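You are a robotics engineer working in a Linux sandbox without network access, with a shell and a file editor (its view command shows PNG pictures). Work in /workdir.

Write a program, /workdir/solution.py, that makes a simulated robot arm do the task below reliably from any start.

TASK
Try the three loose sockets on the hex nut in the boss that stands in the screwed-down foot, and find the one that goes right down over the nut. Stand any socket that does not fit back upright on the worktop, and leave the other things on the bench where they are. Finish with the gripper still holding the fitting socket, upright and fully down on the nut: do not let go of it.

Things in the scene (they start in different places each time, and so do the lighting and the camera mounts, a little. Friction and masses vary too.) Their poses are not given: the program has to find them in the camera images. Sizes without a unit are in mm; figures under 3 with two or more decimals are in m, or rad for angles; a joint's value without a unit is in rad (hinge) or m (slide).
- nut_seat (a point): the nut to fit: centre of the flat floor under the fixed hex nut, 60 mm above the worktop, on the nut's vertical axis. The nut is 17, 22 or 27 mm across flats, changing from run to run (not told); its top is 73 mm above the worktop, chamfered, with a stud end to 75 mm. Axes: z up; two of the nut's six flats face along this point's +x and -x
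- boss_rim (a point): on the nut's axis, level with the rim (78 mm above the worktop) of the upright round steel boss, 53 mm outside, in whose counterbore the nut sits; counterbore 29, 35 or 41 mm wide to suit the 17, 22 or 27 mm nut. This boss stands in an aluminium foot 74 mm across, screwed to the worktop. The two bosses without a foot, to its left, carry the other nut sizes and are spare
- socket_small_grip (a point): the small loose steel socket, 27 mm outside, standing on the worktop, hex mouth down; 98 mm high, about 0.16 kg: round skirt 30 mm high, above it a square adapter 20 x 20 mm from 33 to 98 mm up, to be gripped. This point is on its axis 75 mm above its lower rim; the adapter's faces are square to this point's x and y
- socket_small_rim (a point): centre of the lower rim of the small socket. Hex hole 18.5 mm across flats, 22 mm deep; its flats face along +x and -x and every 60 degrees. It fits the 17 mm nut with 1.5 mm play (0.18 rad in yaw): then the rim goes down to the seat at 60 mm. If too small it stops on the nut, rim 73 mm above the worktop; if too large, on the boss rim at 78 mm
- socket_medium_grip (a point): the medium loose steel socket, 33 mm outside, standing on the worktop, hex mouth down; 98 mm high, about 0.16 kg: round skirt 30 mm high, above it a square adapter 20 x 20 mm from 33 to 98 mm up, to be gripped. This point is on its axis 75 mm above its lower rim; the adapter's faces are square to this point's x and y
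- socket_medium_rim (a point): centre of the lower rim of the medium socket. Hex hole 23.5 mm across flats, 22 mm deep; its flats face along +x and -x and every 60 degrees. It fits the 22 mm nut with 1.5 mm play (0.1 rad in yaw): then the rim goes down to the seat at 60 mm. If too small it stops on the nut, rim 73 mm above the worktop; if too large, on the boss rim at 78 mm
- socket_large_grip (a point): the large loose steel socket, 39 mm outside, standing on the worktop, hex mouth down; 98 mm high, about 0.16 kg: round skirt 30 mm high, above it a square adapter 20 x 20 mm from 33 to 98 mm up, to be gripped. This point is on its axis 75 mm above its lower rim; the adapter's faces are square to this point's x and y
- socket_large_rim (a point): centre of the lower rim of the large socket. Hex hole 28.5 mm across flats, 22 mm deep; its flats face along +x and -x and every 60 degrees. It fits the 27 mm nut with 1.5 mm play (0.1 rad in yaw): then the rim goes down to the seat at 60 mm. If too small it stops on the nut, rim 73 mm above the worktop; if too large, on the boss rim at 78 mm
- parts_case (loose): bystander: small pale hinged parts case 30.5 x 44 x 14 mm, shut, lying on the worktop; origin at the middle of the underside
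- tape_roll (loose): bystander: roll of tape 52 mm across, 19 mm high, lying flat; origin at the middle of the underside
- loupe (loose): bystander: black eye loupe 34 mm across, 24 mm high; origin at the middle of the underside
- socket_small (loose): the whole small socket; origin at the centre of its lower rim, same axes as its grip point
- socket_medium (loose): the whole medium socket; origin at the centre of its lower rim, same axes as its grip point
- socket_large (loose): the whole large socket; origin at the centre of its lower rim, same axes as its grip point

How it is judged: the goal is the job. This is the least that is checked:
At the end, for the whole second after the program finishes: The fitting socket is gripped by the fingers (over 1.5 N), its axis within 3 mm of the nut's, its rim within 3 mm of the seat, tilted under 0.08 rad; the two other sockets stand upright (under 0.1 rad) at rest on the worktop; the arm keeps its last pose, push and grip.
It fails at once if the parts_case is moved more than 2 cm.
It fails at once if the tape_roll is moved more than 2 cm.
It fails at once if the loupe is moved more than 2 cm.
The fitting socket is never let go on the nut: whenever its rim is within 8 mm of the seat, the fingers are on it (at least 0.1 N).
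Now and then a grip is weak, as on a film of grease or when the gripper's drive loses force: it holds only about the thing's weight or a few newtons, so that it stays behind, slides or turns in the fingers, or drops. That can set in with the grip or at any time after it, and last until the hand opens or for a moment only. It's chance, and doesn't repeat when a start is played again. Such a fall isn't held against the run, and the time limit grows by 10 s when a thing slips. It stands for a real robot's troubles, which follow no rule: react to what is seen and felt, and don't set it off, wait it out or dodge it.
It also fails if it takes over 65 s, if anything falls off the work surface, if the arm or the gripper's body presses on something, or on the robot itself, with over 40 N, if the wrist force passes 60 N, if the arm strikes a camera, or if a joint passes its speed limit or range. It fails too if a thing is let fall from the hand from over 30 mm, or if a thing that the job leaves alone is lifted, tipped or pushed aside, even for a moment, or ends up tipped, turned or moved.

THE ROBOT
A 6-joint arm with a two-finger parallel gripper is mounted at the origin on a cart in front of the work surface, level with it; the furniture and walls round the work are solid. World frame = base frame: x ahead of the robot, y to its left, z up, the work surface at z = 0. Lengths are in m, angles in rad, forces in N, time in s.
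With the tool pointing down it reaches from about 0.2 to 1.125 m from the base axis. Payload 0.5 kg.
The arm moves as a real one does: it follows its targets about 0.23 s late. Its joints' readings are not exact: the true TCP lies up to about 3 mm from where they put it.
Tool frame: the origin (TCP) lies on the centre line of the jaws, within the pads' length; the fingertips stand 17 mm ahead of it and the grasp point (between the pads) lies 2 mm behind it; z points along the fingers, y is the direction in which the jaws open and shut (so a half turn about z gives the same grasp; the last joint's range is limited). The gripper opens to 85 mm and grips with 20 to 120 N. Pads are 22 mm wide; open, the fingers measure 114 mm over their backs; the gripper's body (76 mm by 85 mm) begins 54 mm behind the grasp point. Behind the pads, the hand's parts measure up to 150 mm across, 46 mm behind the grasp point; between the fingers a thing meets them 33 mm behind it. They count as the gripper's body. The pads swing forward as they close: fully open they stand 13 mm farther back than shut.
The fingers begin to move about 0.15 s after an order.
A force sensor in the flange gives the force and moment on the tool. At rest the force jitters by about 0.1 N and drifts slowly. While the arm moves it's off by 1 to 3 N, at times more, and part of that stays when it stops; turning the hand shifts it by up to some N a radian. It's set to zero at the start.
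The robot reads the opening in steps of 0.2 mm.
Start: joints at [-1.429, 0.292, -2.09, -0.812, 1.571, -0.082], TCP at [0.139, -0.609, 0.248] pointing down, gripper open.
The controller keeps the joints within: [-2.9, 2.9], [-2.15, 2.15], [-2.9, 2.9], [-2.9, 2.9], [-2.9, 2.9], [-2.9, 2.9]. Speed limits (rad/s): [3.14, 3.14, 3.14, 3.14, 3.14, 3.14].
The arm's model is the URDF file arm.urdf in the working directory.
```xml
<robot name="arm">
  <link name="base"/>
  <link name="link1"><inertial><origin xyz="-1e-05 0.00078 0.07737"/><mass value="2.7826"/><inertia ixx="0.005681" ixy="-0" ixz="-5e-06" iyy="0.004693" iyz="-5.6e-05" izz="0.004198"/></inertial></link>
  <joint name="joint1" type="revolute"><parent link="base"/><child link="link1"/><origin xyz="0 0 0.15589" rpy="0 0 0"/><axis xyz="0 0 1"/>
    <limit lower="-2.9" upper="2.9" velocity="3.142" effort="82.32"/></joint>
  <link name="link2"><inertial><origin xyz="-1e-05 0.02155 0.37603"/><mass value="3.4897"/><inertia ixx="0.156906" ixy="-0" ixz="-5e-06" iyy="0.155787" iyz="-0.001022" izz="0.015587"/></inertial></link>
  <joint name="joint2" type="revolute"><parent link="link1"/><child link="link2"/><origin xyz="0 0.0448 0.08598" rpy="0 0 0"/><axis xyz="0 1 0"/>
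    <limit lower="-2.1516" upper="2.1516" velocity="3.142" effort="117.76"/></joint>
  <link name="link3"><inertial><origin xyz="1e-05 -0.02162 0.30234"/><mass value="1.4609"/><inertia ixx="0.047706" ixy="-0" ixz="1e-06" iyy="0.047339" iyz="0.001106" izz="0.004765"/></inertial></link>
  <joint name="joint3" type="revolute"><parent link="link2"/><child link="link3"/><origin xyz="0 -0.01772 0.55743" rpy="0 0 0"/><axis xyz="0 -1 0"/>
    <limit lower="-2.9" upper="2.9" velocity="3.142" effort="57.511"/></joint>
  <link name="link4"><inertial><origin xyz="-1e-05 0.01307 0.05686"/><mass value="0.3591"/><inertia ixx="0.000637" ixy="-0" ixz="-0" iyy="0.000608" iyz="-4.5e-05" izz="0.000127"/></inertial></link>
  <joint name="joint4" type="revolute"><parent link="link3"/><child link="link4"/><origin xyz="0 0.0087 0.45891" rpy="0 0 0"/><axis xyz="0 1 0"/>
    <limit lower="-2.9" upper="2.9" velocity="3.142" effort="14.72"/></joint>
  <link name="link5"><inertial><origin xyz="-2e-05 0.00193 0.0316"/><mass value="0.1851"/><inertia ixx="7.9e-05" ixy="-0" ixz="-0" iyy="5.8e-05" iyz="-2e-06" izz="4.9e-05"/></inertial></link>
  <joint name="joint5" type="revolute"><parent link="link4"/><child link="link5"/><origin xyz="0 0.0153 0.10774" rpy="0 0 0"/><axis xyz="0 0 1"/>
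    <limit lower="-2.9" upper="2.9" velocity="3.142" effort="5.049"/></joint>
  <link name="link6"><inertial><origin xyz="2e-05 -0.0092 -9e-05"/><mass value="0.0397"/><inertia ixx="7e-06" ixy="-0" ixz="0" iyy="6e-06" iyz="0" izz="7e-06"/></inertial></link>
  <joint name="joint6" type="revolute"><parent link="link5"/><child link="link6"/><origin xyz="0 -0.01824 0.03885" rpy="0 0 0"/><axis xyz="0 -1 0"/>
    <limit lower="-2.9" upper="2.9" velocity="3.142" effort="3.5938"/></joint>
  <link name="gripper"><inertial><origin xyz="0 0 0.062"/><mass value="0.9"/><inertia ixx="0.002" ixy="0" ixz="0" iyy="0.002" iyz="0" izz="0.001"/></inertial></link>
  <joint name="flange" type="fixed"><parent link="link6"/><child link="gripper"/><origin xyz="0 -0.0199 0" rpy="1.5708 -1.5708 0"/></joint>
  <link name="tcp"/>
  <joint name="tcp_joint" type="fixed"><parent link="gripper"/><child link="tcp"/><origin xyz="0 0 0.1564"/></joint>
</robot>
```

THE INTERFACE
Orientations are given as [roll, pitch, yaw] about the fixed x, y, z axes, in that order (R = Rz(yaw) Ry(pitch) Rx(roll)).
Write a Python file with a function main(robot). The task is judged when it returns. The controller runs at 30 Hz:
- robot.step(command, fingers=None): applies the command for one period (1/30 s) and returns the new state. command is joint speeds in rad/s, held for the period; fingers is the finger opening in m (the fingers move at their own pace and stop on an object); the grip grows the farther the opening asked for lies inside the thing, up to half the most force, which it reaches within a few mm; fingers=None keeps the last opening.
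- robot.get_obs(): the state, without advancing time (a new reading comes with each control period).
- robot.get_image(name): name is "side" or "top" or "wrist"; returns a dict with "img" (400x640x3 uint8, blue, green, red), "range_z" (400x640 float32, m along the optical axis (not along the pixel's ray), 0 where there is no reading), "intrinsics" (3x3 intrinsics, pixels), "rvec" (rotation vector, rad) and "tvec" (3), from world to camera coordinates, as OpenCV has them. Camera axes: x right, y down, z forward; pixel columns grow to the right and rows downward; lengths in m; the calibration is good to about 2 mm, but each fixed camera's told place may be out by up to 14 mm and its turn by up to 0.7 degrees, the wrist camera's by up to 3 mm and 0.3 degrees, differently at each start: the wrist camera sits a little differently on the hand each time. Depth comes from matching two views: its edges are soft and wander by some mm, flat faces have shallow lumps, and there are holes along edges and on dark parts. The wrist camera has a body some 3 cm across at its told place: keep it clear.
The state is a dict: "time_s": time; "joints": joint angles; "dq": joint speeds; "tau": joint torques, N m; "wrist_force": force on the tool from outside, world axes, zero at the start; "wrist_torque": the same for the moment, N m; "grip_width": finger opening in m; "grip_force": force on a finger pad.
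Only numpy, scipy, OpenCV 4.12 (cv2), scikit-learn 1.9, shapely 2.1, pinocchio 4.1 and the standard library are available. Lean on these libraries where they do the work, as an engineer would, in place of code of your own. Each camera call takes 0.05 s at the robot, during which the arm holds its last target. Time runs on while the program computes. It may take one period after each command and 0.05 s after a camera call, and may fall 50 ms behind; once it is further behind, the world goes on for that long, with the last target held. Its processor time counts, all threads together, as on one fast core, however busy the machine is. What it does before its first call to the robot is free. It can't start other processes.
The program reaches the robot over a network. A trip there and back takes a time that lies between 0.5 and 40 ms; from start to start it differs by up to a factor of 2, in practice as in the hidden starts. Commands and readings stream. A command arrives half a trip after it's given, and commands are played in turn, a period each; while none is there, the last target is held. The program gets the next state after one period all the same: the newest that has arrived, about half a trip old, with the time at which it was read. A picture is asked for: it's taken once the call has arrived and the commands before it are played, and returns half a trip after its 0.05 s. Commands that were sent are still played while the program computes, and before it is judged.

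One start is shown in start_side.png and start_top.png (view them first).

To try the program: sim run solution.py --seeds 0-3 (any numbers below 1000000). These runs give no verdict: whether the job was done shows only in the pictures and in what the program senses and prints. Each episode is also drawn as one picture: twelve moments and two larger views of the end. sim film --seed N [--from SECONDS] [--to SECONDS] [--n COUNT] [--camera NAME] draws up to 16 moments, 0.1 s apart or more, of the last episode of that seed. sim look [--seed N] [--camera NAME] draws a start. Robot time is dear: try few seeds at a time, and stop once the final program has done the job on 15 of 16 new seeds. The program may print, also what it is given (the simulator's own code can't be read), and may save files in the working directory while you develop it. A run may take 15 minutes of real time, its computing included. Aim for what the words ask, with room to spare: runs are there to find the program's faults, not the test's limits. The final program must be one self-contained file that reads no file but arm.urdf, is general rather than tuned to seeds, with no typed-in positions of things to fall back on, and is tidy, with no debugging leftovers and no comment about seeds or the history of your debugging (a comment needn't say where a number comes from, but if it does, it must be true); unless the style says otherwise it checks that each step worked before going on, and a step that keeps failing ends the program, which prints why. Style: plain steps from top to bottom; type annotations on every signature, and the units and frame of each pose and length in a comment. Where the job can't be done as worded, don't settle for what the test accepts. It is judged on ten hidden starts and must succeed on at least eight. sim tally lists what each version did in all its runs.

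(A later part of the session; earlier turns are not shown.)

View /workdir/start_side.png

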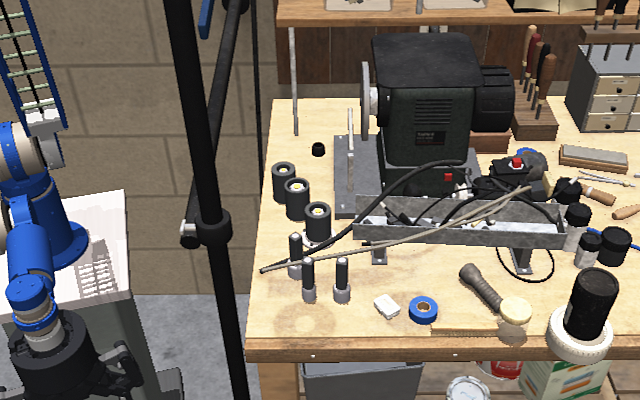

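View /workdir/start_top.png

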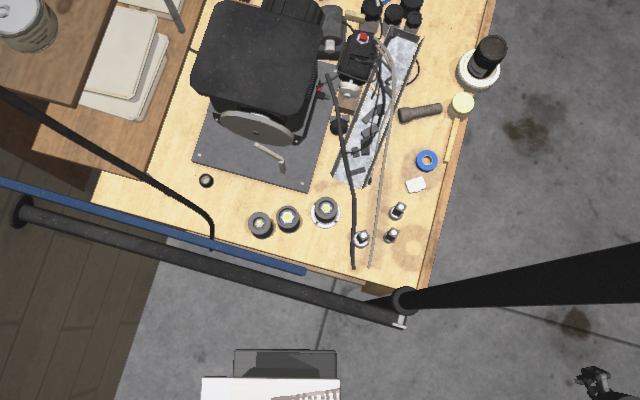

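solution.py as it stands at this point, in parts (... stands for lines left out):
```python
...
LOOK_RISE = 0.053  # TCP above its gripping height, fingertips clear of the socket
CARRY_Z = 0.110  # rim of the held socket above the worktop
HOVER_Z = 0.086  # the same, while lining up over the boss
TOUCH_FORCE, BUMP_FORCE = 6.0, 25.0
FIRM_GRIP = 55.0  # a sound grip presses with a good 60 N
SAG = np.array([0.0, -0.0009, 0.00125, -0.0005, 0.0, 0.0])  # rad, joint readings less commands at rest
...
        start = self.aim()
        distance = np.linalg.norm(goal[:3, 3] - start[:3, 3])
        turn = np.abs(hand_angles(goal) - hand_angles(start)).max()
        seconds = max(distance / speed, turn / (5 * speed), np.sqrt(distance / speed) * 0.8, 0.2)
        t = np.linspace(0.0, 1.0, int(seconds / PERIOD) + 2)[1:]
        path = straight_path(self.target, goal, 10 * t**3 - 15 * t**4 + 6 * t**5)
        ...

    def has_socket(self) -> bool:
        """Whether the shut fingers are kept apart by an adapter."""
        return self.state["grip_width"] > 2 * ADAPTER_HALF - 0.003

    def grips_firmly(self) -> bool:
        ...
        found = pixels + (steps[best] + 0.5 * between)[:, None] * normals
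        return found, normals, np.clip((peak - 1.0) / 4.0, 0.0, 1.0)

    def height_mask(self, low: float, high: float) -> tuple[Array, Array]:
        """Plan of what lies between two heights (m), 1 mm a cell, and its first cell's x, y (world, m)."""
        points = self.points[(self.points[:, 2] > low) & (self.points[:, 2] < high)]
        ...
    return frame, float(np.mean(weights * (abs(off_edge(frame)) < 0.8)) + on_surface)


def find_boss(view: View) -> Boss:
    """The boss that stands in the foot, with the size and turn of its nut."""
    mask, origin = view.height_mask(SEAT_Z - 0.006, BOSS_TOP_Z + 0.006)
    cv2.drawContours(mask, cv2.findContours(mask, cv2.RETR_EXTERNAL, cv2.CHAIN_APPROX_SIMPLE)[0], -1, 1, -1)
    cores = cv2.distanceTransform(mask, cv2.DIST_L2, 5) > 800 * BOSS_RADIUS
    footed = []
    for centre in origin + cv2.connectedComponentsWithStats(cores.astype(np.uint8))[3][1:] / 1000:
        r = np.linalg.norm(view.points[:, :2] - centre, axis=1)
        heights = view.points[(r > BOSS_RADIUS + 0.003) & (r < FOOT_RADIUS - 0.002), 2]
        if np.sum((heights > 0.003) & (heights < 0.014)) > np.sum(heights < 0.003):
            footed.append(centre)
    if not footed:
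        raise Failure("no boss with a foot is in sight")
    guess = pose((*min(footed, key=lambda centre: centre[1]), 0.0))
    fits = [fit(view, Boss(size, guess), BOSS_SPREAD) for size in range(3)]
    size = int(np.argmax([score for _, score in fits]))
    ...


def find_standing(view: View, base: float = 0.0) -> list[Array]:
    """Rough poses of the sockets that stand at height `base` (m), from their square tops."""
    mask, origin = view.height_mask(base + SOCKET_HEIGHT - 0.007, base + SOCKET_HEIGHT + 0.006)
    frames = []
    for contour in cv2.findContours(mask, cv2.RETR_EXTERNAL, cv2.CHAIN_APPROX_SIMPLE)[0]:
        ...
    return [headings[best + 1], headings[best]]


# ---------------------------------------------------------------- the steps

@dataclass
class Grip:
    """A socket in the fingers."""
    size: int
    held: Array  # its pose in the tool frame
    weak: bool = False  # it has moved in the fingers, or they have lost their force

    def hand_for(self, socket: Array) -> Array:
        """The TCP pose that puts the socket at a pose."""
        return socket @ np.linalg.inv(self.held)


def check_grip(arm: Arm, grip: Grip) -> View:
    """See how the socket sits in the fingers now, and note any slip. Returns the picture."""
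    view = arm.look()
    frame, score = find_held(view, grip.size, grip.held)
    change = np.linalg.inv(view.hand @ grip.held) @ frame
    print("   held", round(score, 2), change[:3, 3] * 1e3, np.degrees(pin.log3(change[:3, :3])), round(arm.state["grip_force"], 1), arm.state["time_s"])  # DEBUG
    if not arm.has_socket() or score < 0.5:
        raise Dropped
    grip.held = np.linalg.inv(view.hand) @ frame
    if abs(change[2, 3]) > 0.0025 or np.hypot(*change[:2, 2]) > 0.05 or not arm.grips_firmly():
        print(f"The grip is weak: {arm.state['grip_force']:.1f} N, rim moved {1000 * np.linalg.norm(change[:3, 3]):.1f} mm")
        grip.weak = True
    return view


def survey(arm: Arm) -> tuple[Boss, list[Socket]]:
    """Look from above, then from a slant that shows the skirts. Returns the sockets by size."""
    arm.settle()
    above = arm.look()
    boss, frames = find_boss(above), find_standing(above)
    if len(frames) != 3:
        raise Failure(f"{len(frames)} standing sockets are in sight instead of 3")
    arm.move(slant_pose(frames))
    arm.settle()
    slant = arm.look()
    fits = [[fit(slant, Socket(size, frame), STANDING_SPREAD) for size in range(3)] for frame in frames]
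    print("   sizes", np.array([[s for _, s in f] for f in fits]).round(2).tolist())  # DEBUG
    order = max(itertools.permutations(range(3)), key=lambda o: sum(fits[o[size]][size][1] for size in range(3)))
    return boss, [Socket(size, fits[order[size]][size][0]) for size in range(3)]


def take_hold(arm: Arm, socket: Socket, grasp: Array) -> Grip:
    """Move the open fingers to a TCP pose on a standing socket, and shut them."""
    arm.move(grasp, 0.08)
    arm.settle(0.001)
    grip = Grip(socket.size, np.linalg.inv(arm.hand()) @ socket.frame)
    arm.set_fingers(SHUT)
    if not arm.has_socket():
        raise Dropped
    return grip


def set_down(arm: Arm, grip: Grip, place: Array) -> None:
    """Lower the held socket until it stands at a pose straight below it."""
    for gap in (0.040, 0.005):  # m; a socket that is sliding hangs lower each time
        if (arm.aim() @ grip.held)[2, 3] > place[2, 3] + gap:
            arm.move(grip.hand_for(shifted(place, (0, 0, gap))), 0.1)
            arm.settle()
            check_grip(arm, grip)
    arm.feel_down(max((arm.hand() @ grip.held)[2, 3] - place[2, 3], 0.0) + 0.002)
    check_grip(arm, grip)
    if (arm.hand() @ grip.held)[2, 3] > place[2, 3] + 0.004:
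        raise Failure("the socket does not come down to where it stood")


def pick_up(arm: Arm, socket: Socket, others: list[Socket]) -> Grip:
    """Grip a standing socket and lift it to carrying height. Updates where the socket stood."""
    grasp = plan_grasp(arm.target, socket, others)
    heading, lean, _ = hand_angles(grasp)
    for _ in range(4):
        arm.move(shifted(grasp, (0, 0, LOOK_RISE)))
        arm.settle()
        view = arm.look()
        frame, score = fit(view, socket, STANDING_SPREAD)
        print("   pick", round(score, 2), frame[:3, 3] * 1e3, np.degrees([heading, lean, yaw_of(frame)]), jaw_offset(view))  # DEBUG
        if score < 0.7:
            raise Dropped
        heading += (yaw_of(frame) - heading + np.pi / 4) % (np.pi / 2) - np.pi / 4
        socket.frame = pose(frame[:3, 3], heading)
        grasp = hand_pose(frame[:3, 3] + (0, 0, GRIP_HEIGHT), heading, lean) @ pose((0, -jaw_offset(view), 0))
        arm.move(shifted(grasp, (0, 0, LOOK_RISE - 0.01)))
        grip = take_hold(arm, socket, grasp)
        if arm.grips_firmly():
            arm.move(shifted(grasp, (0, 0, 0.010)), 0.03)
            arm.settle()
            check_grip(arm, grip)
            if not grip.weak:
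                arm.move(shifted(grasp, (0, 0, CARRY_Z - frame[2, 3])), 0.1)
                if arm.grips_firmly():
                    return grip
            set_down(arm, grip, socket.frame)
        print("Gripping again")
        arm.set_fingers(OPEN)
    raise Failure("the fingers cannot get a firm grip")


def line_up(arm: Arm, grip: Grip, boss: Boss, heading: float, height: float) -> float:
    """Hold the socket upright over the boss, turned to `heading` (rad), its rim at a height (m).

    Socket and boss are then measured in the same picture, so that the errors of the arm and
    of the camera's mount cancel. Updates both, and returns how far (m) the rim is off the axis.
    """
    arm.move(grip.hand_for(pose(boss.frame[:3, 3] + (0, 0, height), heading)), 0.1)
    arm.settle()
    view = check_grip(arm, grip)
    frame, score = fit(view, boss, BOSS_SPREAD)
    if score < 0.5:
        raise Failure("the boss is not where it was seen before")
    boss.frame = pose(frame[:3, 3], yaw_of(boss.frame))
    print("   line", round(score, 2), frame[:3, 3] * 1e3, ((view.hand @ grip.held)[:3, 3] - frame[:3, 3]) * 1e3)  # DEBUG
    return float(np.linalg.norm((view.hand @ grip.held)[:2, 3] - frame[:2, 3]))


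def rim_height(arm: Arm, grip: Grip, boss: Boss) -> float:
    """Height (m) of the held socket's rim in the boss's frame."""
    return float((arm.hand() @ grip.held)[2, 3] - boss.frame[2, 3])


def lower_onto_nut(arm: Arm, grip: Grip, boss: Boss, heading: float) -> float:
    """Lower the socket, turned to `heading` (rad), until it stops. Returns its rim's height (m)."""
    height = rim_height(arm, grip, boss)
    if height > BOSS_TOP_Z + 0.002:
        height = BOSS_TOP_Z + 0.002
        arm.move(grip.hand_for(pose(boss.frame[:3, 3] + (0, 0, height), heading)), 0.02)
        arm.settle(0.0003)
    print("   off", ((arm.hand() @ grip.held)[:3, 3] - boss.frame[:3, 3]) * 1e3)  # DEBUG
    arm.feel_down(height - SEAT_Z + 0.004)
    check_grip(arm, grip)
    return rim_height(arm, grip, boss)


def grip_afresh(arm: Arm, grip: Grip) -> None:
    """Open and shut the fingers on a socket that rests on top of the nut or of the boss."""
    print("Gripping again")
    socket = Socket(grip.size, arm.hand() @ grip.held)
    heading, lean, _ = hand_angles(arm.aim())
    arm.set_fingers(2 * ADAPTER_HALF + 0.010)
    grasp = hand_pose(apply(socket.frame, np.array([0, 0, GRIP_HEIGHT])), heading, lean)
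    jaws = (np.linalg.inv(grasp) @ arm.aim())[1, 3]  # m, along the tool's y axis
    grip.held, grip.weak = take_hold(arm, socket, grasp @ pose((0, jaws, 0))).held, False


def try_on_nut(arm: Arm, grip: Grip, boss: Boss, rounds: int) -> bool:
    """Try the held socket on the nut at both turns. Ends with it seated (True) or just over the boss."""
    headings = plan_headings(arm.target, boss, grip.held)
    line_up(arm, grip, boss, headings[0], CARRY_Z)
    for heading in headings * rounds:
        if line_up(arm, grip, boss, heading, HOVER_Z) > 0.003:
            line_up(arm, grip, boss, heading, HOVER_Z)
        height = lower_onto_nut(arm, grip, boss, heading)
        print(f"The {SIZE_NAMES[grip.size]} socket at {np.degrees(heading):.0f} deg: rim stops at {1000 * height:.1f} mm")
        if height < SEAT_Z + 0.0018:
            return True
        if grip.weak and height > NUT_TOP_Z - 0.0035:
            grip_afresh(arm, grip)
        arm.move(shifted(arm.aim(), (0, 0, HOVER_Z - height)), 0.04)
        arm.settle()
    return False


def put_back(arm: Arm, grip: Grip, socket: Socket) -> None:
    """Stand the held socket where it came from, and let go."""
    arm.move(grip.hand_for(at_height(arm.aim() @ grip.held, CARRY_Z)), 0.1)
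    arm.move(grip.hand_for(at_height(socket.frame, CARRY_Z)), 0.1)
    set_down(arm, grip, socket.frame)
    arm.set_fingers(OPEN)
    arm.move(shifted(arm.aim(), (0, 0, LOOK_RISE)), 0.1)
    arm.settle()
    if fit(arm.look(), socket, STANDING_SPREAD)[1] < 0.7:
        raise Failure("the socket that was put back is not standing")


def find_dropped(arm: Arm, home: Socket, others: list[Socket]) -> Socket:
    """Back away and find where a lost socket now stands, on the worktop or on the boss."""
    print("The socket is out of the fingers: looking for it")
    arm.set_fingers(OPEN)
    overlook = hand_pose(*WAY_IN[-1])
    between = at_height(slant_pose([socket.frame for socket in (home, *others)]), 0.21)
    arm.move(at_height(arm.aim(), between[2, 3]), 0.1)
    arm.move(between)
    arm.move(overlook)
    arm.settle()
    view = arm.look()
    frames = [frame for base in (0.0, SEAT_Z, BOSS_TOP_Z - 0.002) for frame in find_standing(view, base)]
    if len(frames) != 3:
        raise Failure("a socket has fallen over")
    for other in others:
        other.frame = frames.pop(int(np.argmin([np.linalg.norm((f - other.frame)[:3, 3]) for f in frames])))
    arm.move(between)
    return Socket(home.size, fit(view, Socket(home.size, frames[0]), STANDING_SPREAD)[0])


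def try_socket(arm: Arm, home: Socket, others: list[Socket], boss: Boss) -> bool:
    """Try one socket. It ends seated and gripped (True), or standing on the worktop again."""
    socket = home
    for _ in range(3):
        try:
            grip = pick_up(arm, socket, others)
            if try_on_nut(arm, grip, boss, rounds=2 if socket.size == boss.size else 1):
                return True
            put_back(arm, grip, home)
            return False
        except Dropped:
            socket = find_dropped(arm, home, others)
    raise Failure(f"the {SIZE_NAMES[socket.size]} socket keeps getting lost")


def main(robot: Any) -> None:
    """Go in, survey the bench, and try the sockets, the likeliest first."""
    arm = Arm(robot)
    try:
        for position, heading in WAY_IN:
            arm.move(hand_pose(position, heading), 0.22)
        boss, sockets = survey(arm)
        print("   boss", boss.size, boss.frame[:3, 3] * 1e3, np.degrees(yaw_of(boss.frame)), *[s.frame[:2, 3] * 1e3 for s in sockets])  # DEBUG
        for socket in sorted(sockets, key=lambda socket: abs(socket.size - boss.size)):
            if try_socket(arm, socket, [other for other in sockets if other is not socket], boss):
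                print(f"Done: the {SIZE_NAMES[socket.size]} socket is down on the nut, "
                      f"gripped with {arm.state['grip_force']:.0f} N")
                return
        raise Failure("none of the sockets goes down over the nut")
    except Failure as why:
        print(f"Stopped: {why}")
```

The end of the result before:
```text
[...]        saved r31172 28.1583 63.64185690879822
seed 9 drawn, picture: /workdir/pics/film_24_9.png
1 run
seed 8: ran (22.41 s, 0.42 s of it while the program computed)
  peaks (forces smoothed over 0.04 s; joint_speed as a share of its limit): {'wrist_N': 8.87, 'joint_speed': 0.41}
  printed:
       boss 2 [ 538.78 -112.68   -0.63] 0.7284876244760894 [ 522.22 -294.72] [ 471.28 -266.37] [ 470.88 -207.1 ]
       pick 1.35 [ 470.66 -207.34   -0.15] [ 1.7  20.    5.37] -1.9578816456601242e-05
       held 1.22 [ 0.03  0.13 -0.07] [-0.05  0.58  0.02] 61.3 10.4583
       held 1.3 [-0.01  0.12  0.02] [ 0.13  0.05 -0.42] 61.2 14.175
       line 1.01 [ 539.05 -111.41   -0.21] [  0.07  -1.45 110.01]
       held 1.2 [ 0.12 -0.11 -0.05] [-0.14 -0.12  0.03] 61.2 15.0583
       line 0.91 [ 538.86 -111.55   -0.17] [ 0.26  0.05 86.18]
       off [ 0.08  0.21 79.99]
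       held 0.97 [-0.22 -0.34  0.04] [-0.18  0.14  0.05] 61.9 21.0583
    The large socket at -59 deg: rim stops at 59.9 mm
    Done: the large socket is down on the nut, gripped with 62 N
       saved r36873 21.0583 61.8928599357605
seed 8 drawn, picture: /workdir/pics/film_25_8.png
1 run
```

```bash
cd /workdir; python3 -c "
import pickle,numpy as np
np.set_printoptions(precision=1,suppress=True,linewidth=190)
for f,t0,t1 in (('97886',32,38),('36873',43,49.5),('97105',13.5,16)):
  L,S=pickle.load(open('d/r%s.pkl'%f,'rb'));print(f)
  print(' '.join('%.0f:%.1f/%.0f'%(l[1]*1e3,l[2]['grip_width']*1e3,l[2]['grip_force']) for l in L[::2] if t0<l[2]['time_s']<t1))
"; sim film --seed 6 --from 13.5 --to 16 --n 8 --camera wrist
```

View /workdir/pics/film_20_4.png

```text
97886
40:39.9/0 40:39.9/0 40:39.9/0 40:39.9/0 40:39.9/0 40:39.9/0 40:39.9/0 40:39.9/0 40:39.9/0 40:39.9/0 40:39.9/0 10:39.9/0 10:39.9/0 10:38.6/0 10:29.3/0 10:19.5/35 10:19.3/62 10:19.3/62 10:19.3/62 10:19.3/62 10:19.3/53 10:19.5/44 40:19.5/44 40:19.5/44 40:25.4/0 40:35.3/0 40:39.9/0 40:39.9/0 40:39.9/0 40:39.9/0 40:39.9/0 40:39.9/0 40:39.9/0 40:39.9/0 40:39.9/0 40:39.9/0 40:39.9/0 40:39.9/0 40:39.9/0 40:39.9/0 40:39.9/0 40:39.9/0 40:39.9/0 40:39.9/0 40:39.9/0 40:39.9/0 40:39.9/0 40:39.9/0 40:39.9/0 40:39.9/0 40:39.9/0 40:39.9/0 40:39.9/0 40:39.9/0 40:39.9/0 40:39.9/0 40:39.9/0 40:39.9/0 40:39.9/0 40:39.9/0 40:39.9/0 40:39.9/0 40:39.9/0 40:39.9/0 40:39.9/0 40:39.9/0 10:39.9/0 10:39.9/0 10:34.0/0 10:24.3/0 10:19.3/62 10:19.3/62 10:19.3/62 10:19.3/62 10:19.3/62 10:19.3/62 10:19.3/62 10:19.3/62 10:19.3/62 10:19.3/62 10:19.3/62 10:19.3/62 10:19.3/62 10:19.3/61 10:19.3/61 10:19.3/61 10:19.3/61 10:19.3/61 10:19.3/61
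36873

97105
10:19.1/62 10:19.1/62 10:19.1/62 10:19.1/62 26:19.1/62 26:19.1/62 26:20.4/0 26:25.9/0 26:25.9/0 26:25.9/0 10:25.9/0 10:25.9/0 10:17.1/59 10:16.9/58 10:16.9/58 10:16.9/58 10:16.9/58 10:16.9/59 10:16.9/59 10:16.9/59 10:16.9/59 10:16.9/59 10:16.9/59 10:16.9/59 10:16.9/59 10:16.9/59 10:16.9/59 10:16.9/59 40:16.9/59 40:16.9/59 40:23.0/0 40:32.8/0 40:39.7/0 40:39.9/0 40:39.9/0
picture: /workdir/pics/part_0_6.png
```

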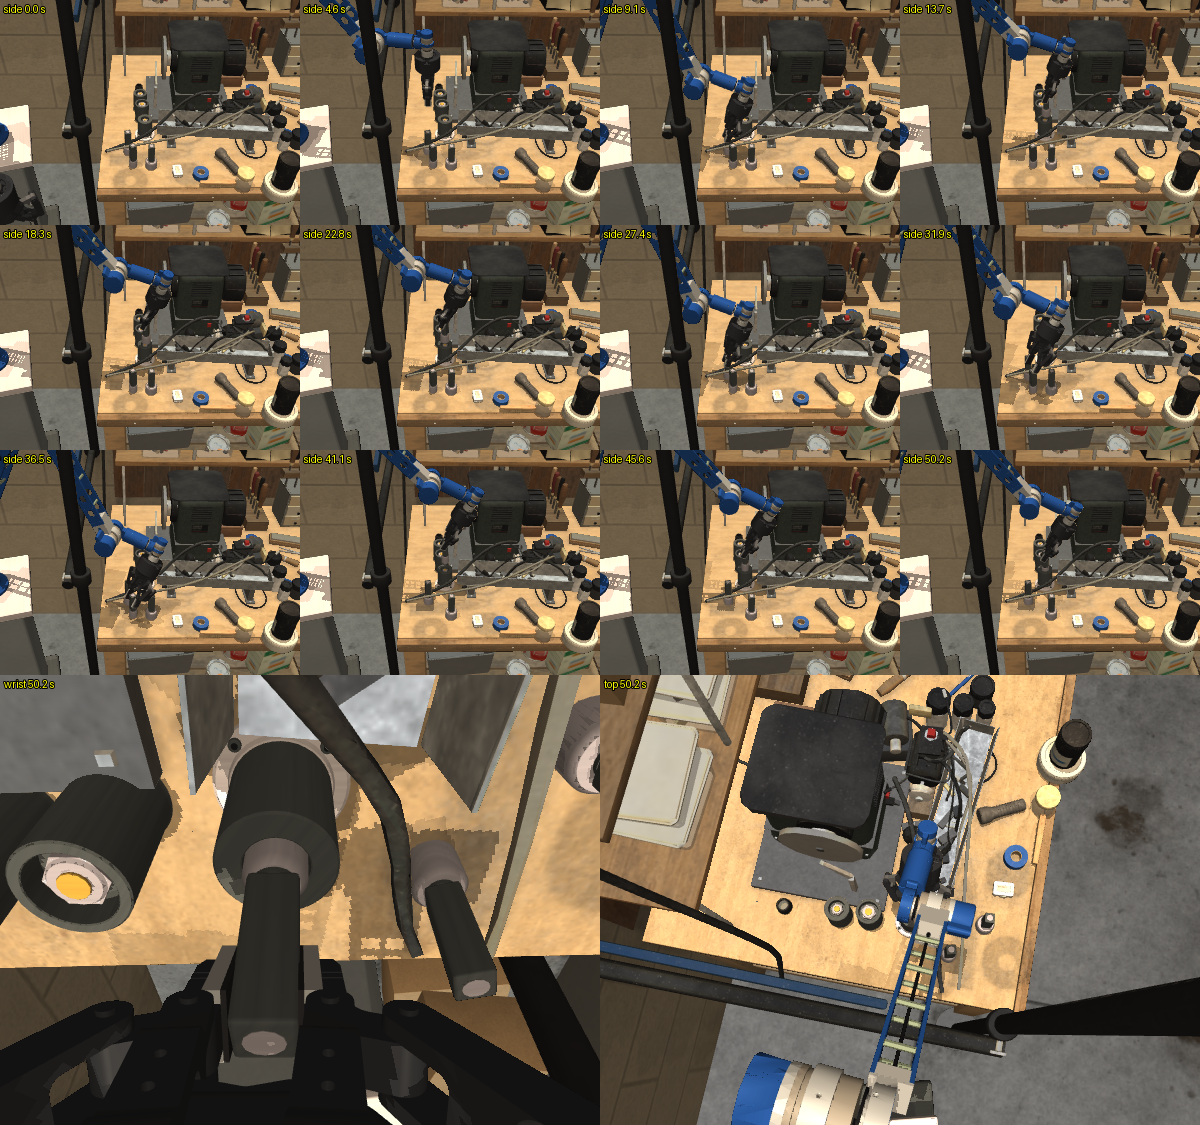

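```bash
cd /workdir; python3 - <<'E'
s=open('solution.py').read()
def rep(a,b):
    global s
    assert s.count(a)==1,a
    s=s.replace(a,b)
rep('''self.state["grip_width"] > 2 * ADAPTER_HALF - 0.003''','''self.state["grip_width"] > SHUT + 0.002''')
rep("turn / (5 * speed)","turn / min(8 * speed, 1.0)")
rep('''    def height_mask(self''','''    def worktop(self) -> float:
        """Height (world frame, m) at which this picture shows the worktop."""
        return float(np.median(self.points[abs(self.points[:, 2]) < 0.010, 2]))

    def height_mask(self''')
rep('''    mask, origin = view.height_mask(SEAT_Z - 0.006, BOSS_TOP_Z + 0.006)
''','''    level = view.worktop()
    mask, origin = view.height_mask(level + SEAT_Z - 0.006, level + BOSS_TOP_Z + 0.006)
''')
rep("(r < FOOT_RADIUS - 0.002), 2]\n","(r < FOOT_RADIUS - 0.002), 2] - level\n")
rep('''        raise Failure("no boss with a foot is in sight")
    guess = pose((*min(footed, key=lambda centre: centre[1]), 0.0))''','''        return None
    guess = pose((*min(footed, key=lambda centre: centre[1]), level))''')
rep('''def find_boss(view: View) -> Boss:
    """The boss that stands in the foot, with the size and turn of its nut."""''','''def find_boss(view: View) -> Boss | None:
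    """The boss that stands in the foot, with the size and turn of its nut, if it is in sight."""''')
rep("    cores = cv2.distanceTransform(mask, cv2.DIST_L2, 5) > 800 * BOSS_RADIUS","    cores = cv2.distanceTransform(mask, cv2.DIST_L2, 5) / 1000 > 0.8 * BOSS_RADIUS")
rep('''stand at height `base` (m), from their square tops."""
''','''stand `base` (m) above the worktop, from their square tops."""
    base += view.worktop()
''')
a=s.index("# ---------------------------------------------------------------- the steps")
s=s[:a]+'''# ---------------------------------------------------------------- the steps

@dataclass
class Grip:
    """A socket in the fingers."""
    size: int
    held: Array  # its pose in the tool frame
    weak: bool = False  # it has moved in the fingers, or they have lost force

    def hand_for(self, socket: Array) -> Array:
        """The TCP pose that puts the socket at a pose."""
        return socket @ np.linalg.inv(self.held)

    def rim_over(self, arm: Arm, frame: Array) -> float:
        """Height (m) of the socket's rim above the origin of a pose."""
        return float((arm.hand() @ self.held)[2, 3] - frame[2, 3])


def check_grip(arm: Arm, grip: Grip) -> View:
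    """See how the socket sits in the fingers now, and note any slip. Returns the picture."""
    for _ in range(3):
        if not arm.has_socket():
            raise Dropped
        view = arm.look()
        frame, score = find_held(view, grip.size, grip.held)
        if score > 0.5:
            break
        arm.wait(0.3)
    else:
        raise Failure("the socket in the fingers cannot be made out")
    change = np.linalg.inv(view.hand @ grip.held) @ frame
    print("   held", round(score, 2), change[:3, 3] * 1e3, np.degrees(pin.log3(change[:3, :3])), round(arm.state["grip_force"], 1), arm.state["time_s"])  # DEBUG
    grip.held = np.linalg.inv(view.hand) @ frame
    if abs(change[2, 3]) > 0.0025 or np.hypot(*change[:2, 2]) > 0.05 or not arm.grips_firmly():
        moved = 1000 * np.linalg.norm(change[:3, 3])  # mm
        print(f"The grip is weak: {arm.state['grip_force']:.0f} N, the rim has moved {moved:.1f} mm")
        grip.weak = True
    return view


def survey(arm: Arm) -> tuple[Boss, list[Socket]]:
    """Look from above, then from a slant that shows the skirts. Returns the sockets by size."""
    overlook = arm.aim()
    for turn in (0.0, 0.3, -0.3):  # rad; a turn of the hand changes what its fingers hide
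        arm.move(overlook @ pose((0, 0, 0), turn))
        arm.settle()
        above = arm.look()
        boss, frames = find_boss(above), find_standing(above)
        if boss is not None and len(frames) == 3:
            break
    else:
        raise Failure("the boss with the foot and three standing sockets are not all in sight")
    arm.move(slant_pose(frames))
    arm.settle()
    slant = arm.look()
    fits = [[fit(slant, Socket(size, frame), STANDING_SPREAD) for size in range(3)] for frame in frames]
    print("   sizes", np.array([[s for _, s in f] for f in fits]).round(2).tolist())  # DEBUG
    order = max(itertools.permutations(range(3)), key=lambda o: sum(fits[o[size]][size][1] for size in range(3)))
    return boss, [Socket(size, fits[order[size]][size][0]) for size in range(3)]


def take_hold(arm: Arm, socket: Socket, grasp: Array) -> Grip:
    """Move the open fingers to a TCP pose on a standing socket, and shut them."""
    arm.move(grasp, 0.08)
    arm.settle(0.001)
    grip = Grip(socket.size, np.linalg.inv(arm.hand()) @ socket.frame)
    arm.set_fingers(SHUT)
    if not arm.has_socket():
        raise Dropped
    return grip


def reach_for(arm: Arm, socket: Socket, others: list[Socket]) -> Grip:
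    """Measure a standing socket from close by, which updates its pose, and grip it."""
    grasp = plan_grasp(arm.target, socket, others)
    heading, lean, _ = hand_angles(grasp)
    arm.move(shifted(grasp, (0, 0, LOOK_RISE)))
    arm.settle()
    view = arm.look()
    frame, score = fit(view, socket, STANDING_SPREAD)
    print("   pick", round(score, 2), frame[:3, 3] * 1e3, np.degrees([heading, lean, yaw_of(frame)]), round(jaw_offset(view), 4))  # DEBUG
    if score < 0.7:
        raise Dropped
    heading += (yaw_of(frame) - heading + np.pi / 4) % (np.pi / 2) - np.pi / 4
    socket.frame = pose(frame[:3, 3], heading)
    grasp = hand_pose(frame[:3, 3] + (0, 0, GRIP_HEIGHT), heading, lean) @ pose((0, -jaw_offset(view), 0))
    arm.move(shifted(grasp, (0, 0, LOOK_RISE - 0.01)))
    return take_hold(arm, socket, grasp)


def set_down(arm: Arm, grip: Grip, place: Array) -> None:
    """Lower the held socket until it stands at a pose straight below it."""
    for gap in (0.040, 0.005):  # m; a socket that is sliding hangs lower each time
        if grip.rim_over(arm, place) > gap:
            arm.move(grip.hand_for(shifted(place, (0, 0, gap))), 0.1)
            arm.settle()
            check_grip(arm, grip)
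    arm.feel_down(max(grip.rim_over(arm, place), 0.0) + 0.002)
    check_grip(arm, grip)
    if grip.rim_over(arm, place) > 0.004:
        raise Failure("the socket does not come down to where it stood")


def let_go(arm: Arm, socket: Socket) -> None:
    """Open the fingers on a standing socket and rise clear of it."""
    arm.set_fingers(OPEN)
    arm.move(at_height(arm.aim(), socket.frame[2, 3] + GRIP_HEIGHT + LOOK_RISE), 0.1)


def pick_up(arm: Arm, socket: Socket, others: list[Socket]) -> Grip:
    """Lift a standing socket to carrying height; if the grip is weak, put it down and start again."""
    for _ in range(4):
        grip = reach_for(arm, socket, others)
        if arm.grips_firmly():
            arm.move(shifted(arm.aim(), (0, 0, 0.010)), 0.03)
            arm.settle()
            check_grip(arm, grip)
            if not grip.weak:
                arm.move(shifted(arm.aim(), (0, 0, CARRY_Z - socket.frame[2, 3] - 0.010)), 0.1)
                if arm.grips_firmly():
                    return grip
            set_down(arm, grip, socket.frame)
        print("The grip is not firm: gripping again")
        let_go(arm, socket)
    raise Failure("the fingers cannot get a firm grip")


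def line_up(arm: Arm, grip: Grip, boss: Boss, heading: float, height: float) -> float:
    """Hold the socket upright over the boss, turned to `heading` (rad), its rim at a height (m).

    Socket and boss are then measured in the same picture, so that the errors of the arm and
    of the camera's mount cancel. Updates both, and returns how far (m) the rim is off the axis.
    """
    arm.move(grip.hand_for(pose(boss.frame[:3, 3] + (0, 0, height), heading)), 0.1)
    arm.settle()
    view = check_grip(arm, grip)
    frame, score = fit(view, boss, BOSS_SPREAD)
    if score < 0.4:
        raise Failure("the boss is not where it was seen before")
    boss.frame = pose(frame[:3, 3], yaw_of(boss.frame))
    print("   line", round(score, 2), frame[:3, 3] * 1e3, ((view.hand @ grip.held)[:3, 3] - frame[:3, 3]) * 1e3)  # DEBUG
    return float(np.linalg.norm((view.hand @ grip.held)[:2, 3] - frame[:2, 3]))


def lower_onto_nut(arm: Arm, grip: Grip, boss: Boss, heading: float) -> float:
    """Lower the socket, turned to `heading` (rad), until it stops. Returns its rim's height (m)."""
    start = BOSS_TOP_Z + 0.002  # m, rim above the worktop
    if grip.rim_over(arm, boss.frame) > start:
        arm.move(grip.hand_for(pose(boss.frame[:3, 3] + (0, 0, start), heading)), 0.02)
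        arm.settle(0.0003)
    print("   off", ((arm.hand() @ grip.held)[:3, 3] - boss.frame[:3, 3]) * 1e3)  # DEBUG
    arm.feel_down(grip.rim_over(arm, boss.frame) - SEAT_Z + 0.004)
    check_grip(arm, grip)
    return grip.rim_over(arm, boss.frame)


def grip_afresh(arm: Arm, grip: Grip) -> None:
    """Open and shut the fingers on a socket that rests on top of the nut or of the boss."""
    print("The grip is not firm: gripping again")
    socket = Socket(grip.size, arm.hand() @ grip.held)
    heading, lean, _ = hand_angles(arm.aim())
    arm.set_fingers(2 * ADAPTER_HALF + 0.010)
    grasp = hand_pose(apply(socket.frame, np.array([0, 0, GRIP_HEIGHT])), heading, lean)
    jaws = (np.linalg.inv(grasp) @ arm.aim())[1, 3]  # m, along the tool's y axis
    grip.held, grip.weak = take_hold(arm, socket, grasp @ pose((0, jaws, 0))).held, False


def lift_off(arm: Arm, grip: Grip, boss: Boss) -> None:
    """Lift a socket that has stopped short straight out of the boss. One that is over the nut is never let go."""
    for _ in range(3):
        if grip.weak and NUT_TOP_Z - 0.0035 < grip.rim_over(arm, boss.frame) < BOSS_TOP_Z + 0.002:
            grip_afresh(arm, grip)
        before = arm.aim()
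        arm.move(shifted(before, (0, 0, HOVER_Z - grip.rim_over(arm, boss.frame))), 0.04)
        arm.settle()
        check_grip(arm, grip)
        if grip.rim_over(arm, boss.frame) > BOSS_TOP_Z + 0.002:
            return
        arm.feel_down(arm.aim()[2, 3] - before[2, 3], 0.01)
        check_grip(arm, grip)
        if grip.rim_over(arm, boss.frame) < SEATED_Z:
            return
    raise Failure("the socket does not come off the nut")


def try_on_nut(arm: Arm, grip: Grip, boss: Boss, rounds: int) -> bool:
    """Try the held socket on the nut at both turns. Ends with it seated (True) or just over the boss."""
    headings = plan_headings(arm.target, boss, grip.held)
    line_up(arm, grip, boss, headings[0], CARRY_Z)
    for heading in headings * rounds:
        if line_up(arm, grip, boss, heading, HOVER_Z) > 0.003:
            line_up(arm, grip, boss, heading, HOVER_Z)
        height = lower_onto_nut(arm, grip, boss, heading)
        print(f"The {SIZE_NAMES[grip.size]} socket at {np.degrees(heading):.0f} deg stops at {1000 * height:.1f} mm")
        if height > SEATED_Z:
            lift_off(arm, grip, boss)
        if grip.rim_over(arm, boss.frame) < SEATED_Z:
            return True
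    return False


def put_back(arm: Arm, grip: Grip, home: Socket) -> None:
    """Stand the held socket where it came from, let go, and see that it stands."""
    arm.move(grip.hand_for(at_height(arm.aim() @ grip.held, CARRY_Z)), 0.1)
    arm.move(grip.hand_for(at_height(home.frame, CARRY_Z)), 0.1)
    set_down(arm, grip, home.frame)
    let_go(arm, home)
    arm.settle()
    if fit(arm.look(), home, STANDING_SPREAD)[1] < 0.7:
        raise Failure("the socket that was put back is not standing")


def find_dropped(arm: Arm, home: Socket, others: list[Socket]) -> Socket:
    """Back away and find where a lost socket now stands, on the worktop or on the boss."""
    print("The socket is out of the fingers: looking for it")
    arm.set_fingers(OPEN)
    between = at_height(slant_pose([socket.frame for socket in (home, *others)]), 0.21)
    arm.move(at_height(arm.aim(), between[2, 3]), 0.1)
    arm.move(between)
    arm.move(hand_pose(*WAY_IN[-1]))
    arm.settle()
    view = arm.look()
    frames = [frame for base in (0.0, SEAT_Z, BOSS_TOP_Z - 0.002) for frame in find_standing(view, base)]
    if len(frames) != 3:
        raise Failure("a socket has fallen over")
    for other in others:
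        other.frame = frames.pop(int(np.argmin([np.linalg.norm((f - other.frame)[:3, 3]) for f in frames])))
    arm.move(between)
    return Socket(home.size, fit(view, Socket(home.size, frames[0]), STANDING_SPREAD)[0])


def try_socket(arm: Arm, home: Socket, others: list[Socket], boss: Boss) -> bool:
    """Try one socket. It ends seated and gripped (True), or standing on the worktop again."""
    socket = home
    for _ in range(3):
        try:
            if abs(socket.frame[2, 3] - boss.frame[2, 3] - SEAT_Z) < 0.004:  # it has fallen over the nut
                grip = reach_for(arm, socket, others)
                arm.feel_down(0.003)
                check_grip(arm, grip)
                return True
            grip = pick_up(arm, socket, others)
            if try_on_nut(arm, grip, boss, rounds=2 if socket.size == boss.size else 1):
                return True
            put_back(arm, grip, home)
            return False
        except Dropped:
            socket = find_dropped(arm, home, others)
    raise Failure(f"the {SIZE_NAMES[socket.size]} socket keeps getting lost")


def main(robot: Any) -> None:
    """Go in, survey the bench, and try the sockets, the likeliest first."""
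    arm = Arm(robot)
    try:
        for position, heading in WAY_IN:
            arm.move(hand_pose(position, heading), 0.22)
        boss, sockets = survey(arm)
        print("   boss", boss.size, boss.frame[:3, 3] * 1e3, np.degrees(yaw_of(boss.frame)), *[s.frame[:2, 3] * 1e3 for s in sockets])  # DEBUG
        for socket in sorted(sockets, key=lambda socket: abs(socket.size - boss.size)):
            if try_socket(arm, socket, [other for other in sockets if other is not socket], boss):
                print(f"Done: the {SIZE_NAMES[socket.size]} socket is down on the nut, "
                      f"gripped with {arm.state['grip_force']:.0f} N")
                return
        raise Failure("none of the sockets goes down over the nut")
    except Failure as why:
        print(f"Stopped: {why}")
'''
rep("TOUCH_FORCE, BUMP","SEATED_Z = SEAT_Z + 0.0018  # a rim seen below this is fully down\nTOUCH_FORCE, BUMP")
open('solution.py','w').write(s)
E
r(){ cat solution.py rec.py - > t_$1.py; sim run t_$1.py --seeds $2 | grep -v "^   *sizes"; }
sed 's/COND/p[1]>-.17 and p[2]<.187/' f_drop.py | r drop2 6
cat solution.py rec.py > t.py; sim run t.py --seeds 10-15
```

```text
seed 6: ran (17.52 s, 0.38 s of it while the program computed)
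  peaks (forces smoothed over 0.04 s; joint_speed as a share of its limit): {'wrist_N': 7.56, 'joint_speed': 0.54}
  printed:
       boss 2 [ 543.89 -143.34    0.43] -10.274034667219333 [ 465.94 -264.69] [ 477.09 -211.5 ] [ 522.24 -299.07]
       pick 1.64 [ 524.77 -299.04    0.53] [65.29 28.   65.58] 0.0017
       held 1.44 [-0.01  0.22  0.21] [ 0.12  0.35 -0.48] 62.2 11.0417
       held 1.44 [ 0.02 -0.06 -0.01] [-0.    0.05  0.17] 62.2 14.2583
       line 1.16 [ 544.49 -143.65    0.64] [ -0.68   0.08 109.69]
       INJECT [ 0.55 -0.14  0.19]
       held 1.29 [ -0.24   0.02 -14.94] [ 0.22 -2.18 -1.36] 0.0 15.2083
    The grip is weak: 0 N, the rim has moved 14.9 mm
       line 0.92 [ 544.34 -143.57    0.57] [ 0.59  0.08 71.92]
       off [ 0.59  0.08 71.92]
       held 0.58 [  6.68  -0.59 -23.34] [-0.52  0.17  0.3 ] 17.8 16.1667
    The grip is weak: 18 N, the rim has moved 24.3 mm
    The large socket at -10 deg stops at 47.5 mm
    Done: the large socket is down on the nut, gripped with 18 N
       saved r97105 16.1667 17.79860258102417
seed 6 drawn, picture: /workdir/pics/film_26_6.png
1 run
seed 10: ran (20.51 s, 0.44 s of it while the program computed)
  peaks (forces smoothed over 0.04 s; joint_speed as a share of its limit): {'wrist_N': 8.35, 'joint_speed': 0.4}
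  printed:
       sizes [[0.85, 1.12, 1.37], [1.62, 1.11, 1.05], [1.13, 1.62, 1.13]]
       boss 2 [ 556.1  -146.05   -3.13] -16.025398146408826 [ 462.3  -260.67] [ 523.08 -283.08] [ 470.6  -202.15]
       pick 1.29 [ 470.29 -203.65   -2.17] [10.02 20.   10.58] -0.001
       held 1.21 [0.06 0.38 0.18] [ 0.17  0.45 -0.47] 60.8 10.5667
       held 1.33 [-0.1  -0.   -0.12] [ 0.03  0.12 -0.14] 60.7 13.25
       line 1.11 [ 555.19 -146.12   -2.26] [  0.65  -0.13 109.23]
       held 1.26 [ 0.16 -0.05 -0.02] [-0.07 -0.11  0.12] 60.7 14.1667
       line 1.03 [ 555.18 -146.09   -2.12] [ 0.62  0.2  86.25]
       off [-0.01  0.22 80.1 ]
       held 0.96 [-0.32  0.02  0.2 ] [0.05 0.2  0.16] 61.8 19.1583
    The large socket at -16 deg stops at 60.0 mm
    Done: the large socket is down on the nut, gripped with 62 N
       saved r12913 19.1583 61.80868864059448
seed 11: ran (34.34 s, 0.53 s of it while the program computed)
  peaks (forces smoothed over 0.04 s; joint_speed as a share of its limit): {'wrist_N': 7.76, 'joint_speed': 0.41}
  printed:
       sizes [[1.14, 1.55, 1.07], [1.64, 1.12, 1.07], [1.06, 1.12, 1.64]]
       boss 1 [ 529.25 -136.07   -4.79] -19.96442746198329 [ 471.69 -268.81] [ 468.34 -203.44] [ 525.72 -294.75]
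       pick 1.28 [ 469.07 -204.73   -2.34] [ 4.84 20.   95.88] 0.0015
       held 1.25 [ 1.19 -0.35  0.77] [-0.25 -0.41 -0.29] 48.9 10.575
    The grip is weak: 49 N, the rim has moved 1.5 mm
       held 1.19 [-0.06 -0.01 -0.06] [-0.04 -0.04 -0.07] 48.9 11.5
    The grip is weak: 49 N, the rim has moved 0.1 mm
       held 1.17 [-0.87  0.19  1.18] [ 0.07  0.35 -0.1 ] 51.1 13.1833
    The grip is weak: 51 N, the rim has moved 1.5 mm
    The grip is not firm: gripping again
       pick 1.22 [ 470.04 -206.06   -2.45] [ 5.88 20.    5.78] 0.0015
       held 1.21 [ 0.29 -0.16  0.49] [-0.12  0.17 -0.28] 61.4 18.2167
       held 1.42 [-0.09  0.21 -0.06] [ 0.12  0.01 -0.14] 61.4 21.1333
       line 1.17 [ 528.33 -133.36   -2.9 ] [  1.37  -2.95 108.55]
       held 1.45 [ 0.07 -0.11  0.05] [-0.05 -0.06  0.01] 61.4 22.0167
       line 1.1 [ 528.45 -133.49   -2.73] [ 0.23  0.13 86.27]
       off [-0.08  0.06 80.08]
       held 1.14 [-0.5  -0.06  0.16] [-0.02  0.37 -0.45] 62.5 25.1417
    The medium socket at -50 deg stops at 71.4 mm
       held 1.44 [ 0.51  0.07 -0.13] [ 0.04 -0.38  0.44] 61.4 26.325
       held 1.26 [ 0.1  -0.03  0.  ] [-0.05 -0.07 -0.05] 61.4 27.675
       line 1.07 [ 530.06 -131.41   -2.7 ] [-1.27 -2.36 86.17]
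       off [-0.07 -0.29 79.96]
       held 0.92 [-0.35 -0.13  0.02] [-0.1   0.21 -0.27] 62.6 32.925
    The medium socket at -80 deg stops at 60.6 mm
    Done: the medium socket is down on the nut, gripped with 63 N
       saved r9531 32.925 62.557804584503174
seed 12: ran (20.6 s, 0.44 s of it while the program computed)
  peaks (forces smoothed over 0.04 s; joint_speed as a share of its limit): {'wrist_N': 6.37, 'joint_speed': 0.42}
  printed:
       sizes [[0.98, 1.43, 1.01], [1.52, 1.19, 1.09], [0.99, 1.05, 1.57]]
       boss 0 [ 536.97 -114.66   -1.85] -15.416146065142904 [ 477.69 -270.83] [ 484.04 -203.78] [ 536.18 -286.4 ]
       pick 1.64 [ 478.36 -271.05   -1.  ] [ 9.93 28.   10.77] 0.0006
       held 1.33 [ 0.03 -0.04  0.75] [-0.01  0.16 -0.92] 61.5 10.3667
       held 1.29 [ 0.11 -0.    0.03] [ 0.01 -0.15  0.53] 61.3 13.55
       line 1.25 [ 536.19 -115.38   -1.2 ] [  0.8    0.33 109.43]
       held 1.29 [ 0.05 -0.01  0.09] [-0.02  0.    0.01] 61.3 14.4667
       line 1.14 [ 536.15 -115.37   -1.13] [ 0.7   1.11 86.43]
       off [-0.08 -0.13 80.1 ]
       held 0.89 [-0.37  0.03  0.15] [ 0.04  0.35 -0.37] 62.1 19.25
    The small socket at -15 deg stops at 61.0 mm
    Done: the small socket is down on the nut, gripped with 62 N
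       saved r18586 19.25 62.08223819732666
seed 13: ran (38.84 s, 0.49 s of it while the program computed)
  peaks (forces smoothed over 0.04 s; joint_speed as a share of its limit): {'wrist_N': 8.28, 'joint_speed': 0.42}
  printed:
       sizes [[1.04, 1.38, 0.91], [0.94, 1.12, 1.52], [1.68, 1.09, 1.12]]
       boss 0 [ 554.39 -121.66   -0.87] -13.37495360022638 [ 536.29 -294.7 ] [ 469.17 -206.99] [ 475.47 -270.3 ]
       pick 1.69 [ 537.65 -294.5    -0.45] [19.14 20.   18.85] 0.0023
    The grip is not firm: gripping again
       pick 1.7 [ 537.82 -294.55   -0.47] [18.85 20.   19.12] 0.0023
       held 1.43 [ 0.47 -0.15  0.53] [-0.17 -0.13 -0.42] 44.1 14.275
    The grip is weak: 44 N, the rim has moved 0.7 mm
       held 1.45 [ 0.05 -0.02  0.03] [ 0.02 -0.02  0.19] 44.1 15.2583
    The grip is weak: 44 N, the rim has moved 0.1 mm
       held 1.41 [-0.55  0.19  0.33] [ 0.08  0.24 -0.05] 45.2 16.9083
    The grip is weak: 45 N, the rim has moved 0.7 mm
    The grip is not firm: gripping again
       pick 1.65 [ 539.02 -295.46   -0.39] [19.12 20.   18.78] 0.0022
       held 1.46 [-0.11 -0.41  0.17] [0.08 0.09 0.03] 61.9 21.8167
       held 1.42 [ 0.05 -0.04  0.05] [-0.03  0.03  0.14] 62.0 25.1333
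       line 1.07 [ 552.7  -120.68   -0.37] [  1.94  -1.42 109.71]
       held 1.33 [-0.03  0.02 -0.02] [ 0.02 -0.01  0.07] 62.0 26.1083
       line 1.1 [ 552.95 -120.87   -0.38] [-0.1   0.14 86.47]
       off [-0.04  0.11 80.1 ]
       held 1.07 [-0.21 -0.07  0.04] [-0.05  0.14 -0.  ] 63.2 29.3333
    The small socket at -43 deg stops at 70.8 mm
       held 1.33 [ 0.25  0.08 -0.01] [ 0.04 -0.14 -0.08] 62.0 30.4167
       held 1.2 [ 0.06 -0.05  0.02] [-0.   -0.07 -0.24] 62.0 31.7333
       line 1.02 [ 552.52 -119.46   -0.48] [ 0.87 -1.42 86.33]
       off [-0.07 -0.22 79.87]
       held 0.91 [-0.17 -0.15  0.01] [-0.11  0.1   0.27] 63.2 37.4833
    The small socket at -73 deg stops at 60.2 mm
    Done: the small socket is down on the nut, gripped with 63 N
       saved r47214 37.4833 63.20653796195984
seed 14: ran (28.3 s, 0.42 s of it while the program computed)
  peaks (forces smoothed over 0.04 s; joint_speed as a share of its limit): {'wrist_N': 9.41, 'joint_speed': 0.49}
  printed:
       sizes [[0.81, 0.97, 1.34], [1.68, 1.27, 1.17], [1.11, 1.67, 1.27]]
       boss 2 [ 552.48 -141.44   -2.76] 2.121664414520743 [ 476.03 -270.94] [ 527.58 -294.97] [ 469.06 -201.55]
       pick 1.23 [ 471.73 -204.33   -1.59] [58.77 20.   57.07] 0.0014
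       held 1.04 [-0.17 -0.05  0.6 ] [ 0.16  0.03 -0.05] 61.7 11.0333
       held 1.23 [0.24 0.01 0.12] [-0.02 -0.13  0.22] 61.7 15.0583
       line 1.16 [ 551.82 -139.74   -1.64] [  1.06  -2.12 109.46]
       held 1.19 [ 0.13 -0.07 -0.08] [-0.1  -0.13 -0.03] 61.7 15.975
       line 1.08 [ 551.89 -139.81   -1.43] [-0.13 -0.88 85.98]
       off [-0.13 -0.26 80.1 ]
       held 1.04 [-0.34 -0.13  0.17] [-0.01  0.25 -0.04] 62.8 19.0583
    The large socket at -58 deg stops at 71.4 mm
       held 1.17 [ 0.3   0.14 -0.11] [ 0.01 -0.19 -0.06] 61.7 20.2083
       held 1.23 [-0.12  0.05 -0.1 ] [ 0.02  0.07 -0.38] 61.7 21.5583
       line 1.16 [ 552.95 -138.73   -1.48] [-0.55 -0.92 86.19]
       off [-0.04 -0.23 79.94]
       held 0.94 [-0.21 -0.27  0.06] [-0.15  0.17 -0.25] 63.0 26.9417
    The large socket at -88 deg stops at 60.4 mm
    Done: the large socket is down on the nut, gripped with 63 N
       saved r35888 26.9417 63.01409840583801
seed 15: ran (22.14 s, 0.42 s of it while the program computed)
  peaks (forces smoothed over 0.04 s; joint_speed as a share of its limit): {'wrist_N': 7.31, 'joint_speed': 0.41}
  printed:
       sizes [[0.88, 1.07, 1.37], [1.2, 1.54, 1.1], [1.67, 1.13, 1.14]]
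       boss 1 [ 549.82 -118.43   -0.32] -19.319134582387157 [ 528.14 -282.97] [ 471.13 -260.  ] [ 474.44 -201.99]
       pick 1.55 [ 470.73 -260.6     0.06] [16.31 24.   17.96] -0.0018
       held 1.33 [0.35 0.14 0.34] [ 0.07  0.54 -0.43] 61.2 10.675
       held 1.31 [-0.02 -0.07 -0.02] [-0.05  0.03 -0.02] 61.1 13.825
       line 1.09 [ 549.89 -118.68   -0.12] [ -0.2   -0.09 109.88]
       held 1.24 [-0.06  0.01 -0.07] [-0.03  0.   -0.05] 61.1 14.7083
       line 1.0 [ 549.97 -118.94   -0.14] [ 0.32  0.45 86.43]
       off [ 0.05  0.26 79.94]
       held 0.87 [-0.51  0.05  0.11] [0.04 0.4  0.07] 62.0 20.7917
    The medium socket at -19 deg stops at 60.5 mm
    Done: the medium socket is down on the nut, gripped with 62 N
       saved r32450 20.7917 62.02282905578613
seed 10 drawn, picture: /workdir/pics/film_32_10.png
seed 11 drawn, picture: /workdir/pics/film_32_11.png
seed 12 drawn, picture: /workdir/pics/film_32_12.png
seed 13 drawn, picture: /workdir/pics/film_32_13.png
seed 14 drawn, picture: /workdir/pics/film_32_14.png
seed 15 drawn, picture: /workdir/pics/film_32_15.png
6 run
```

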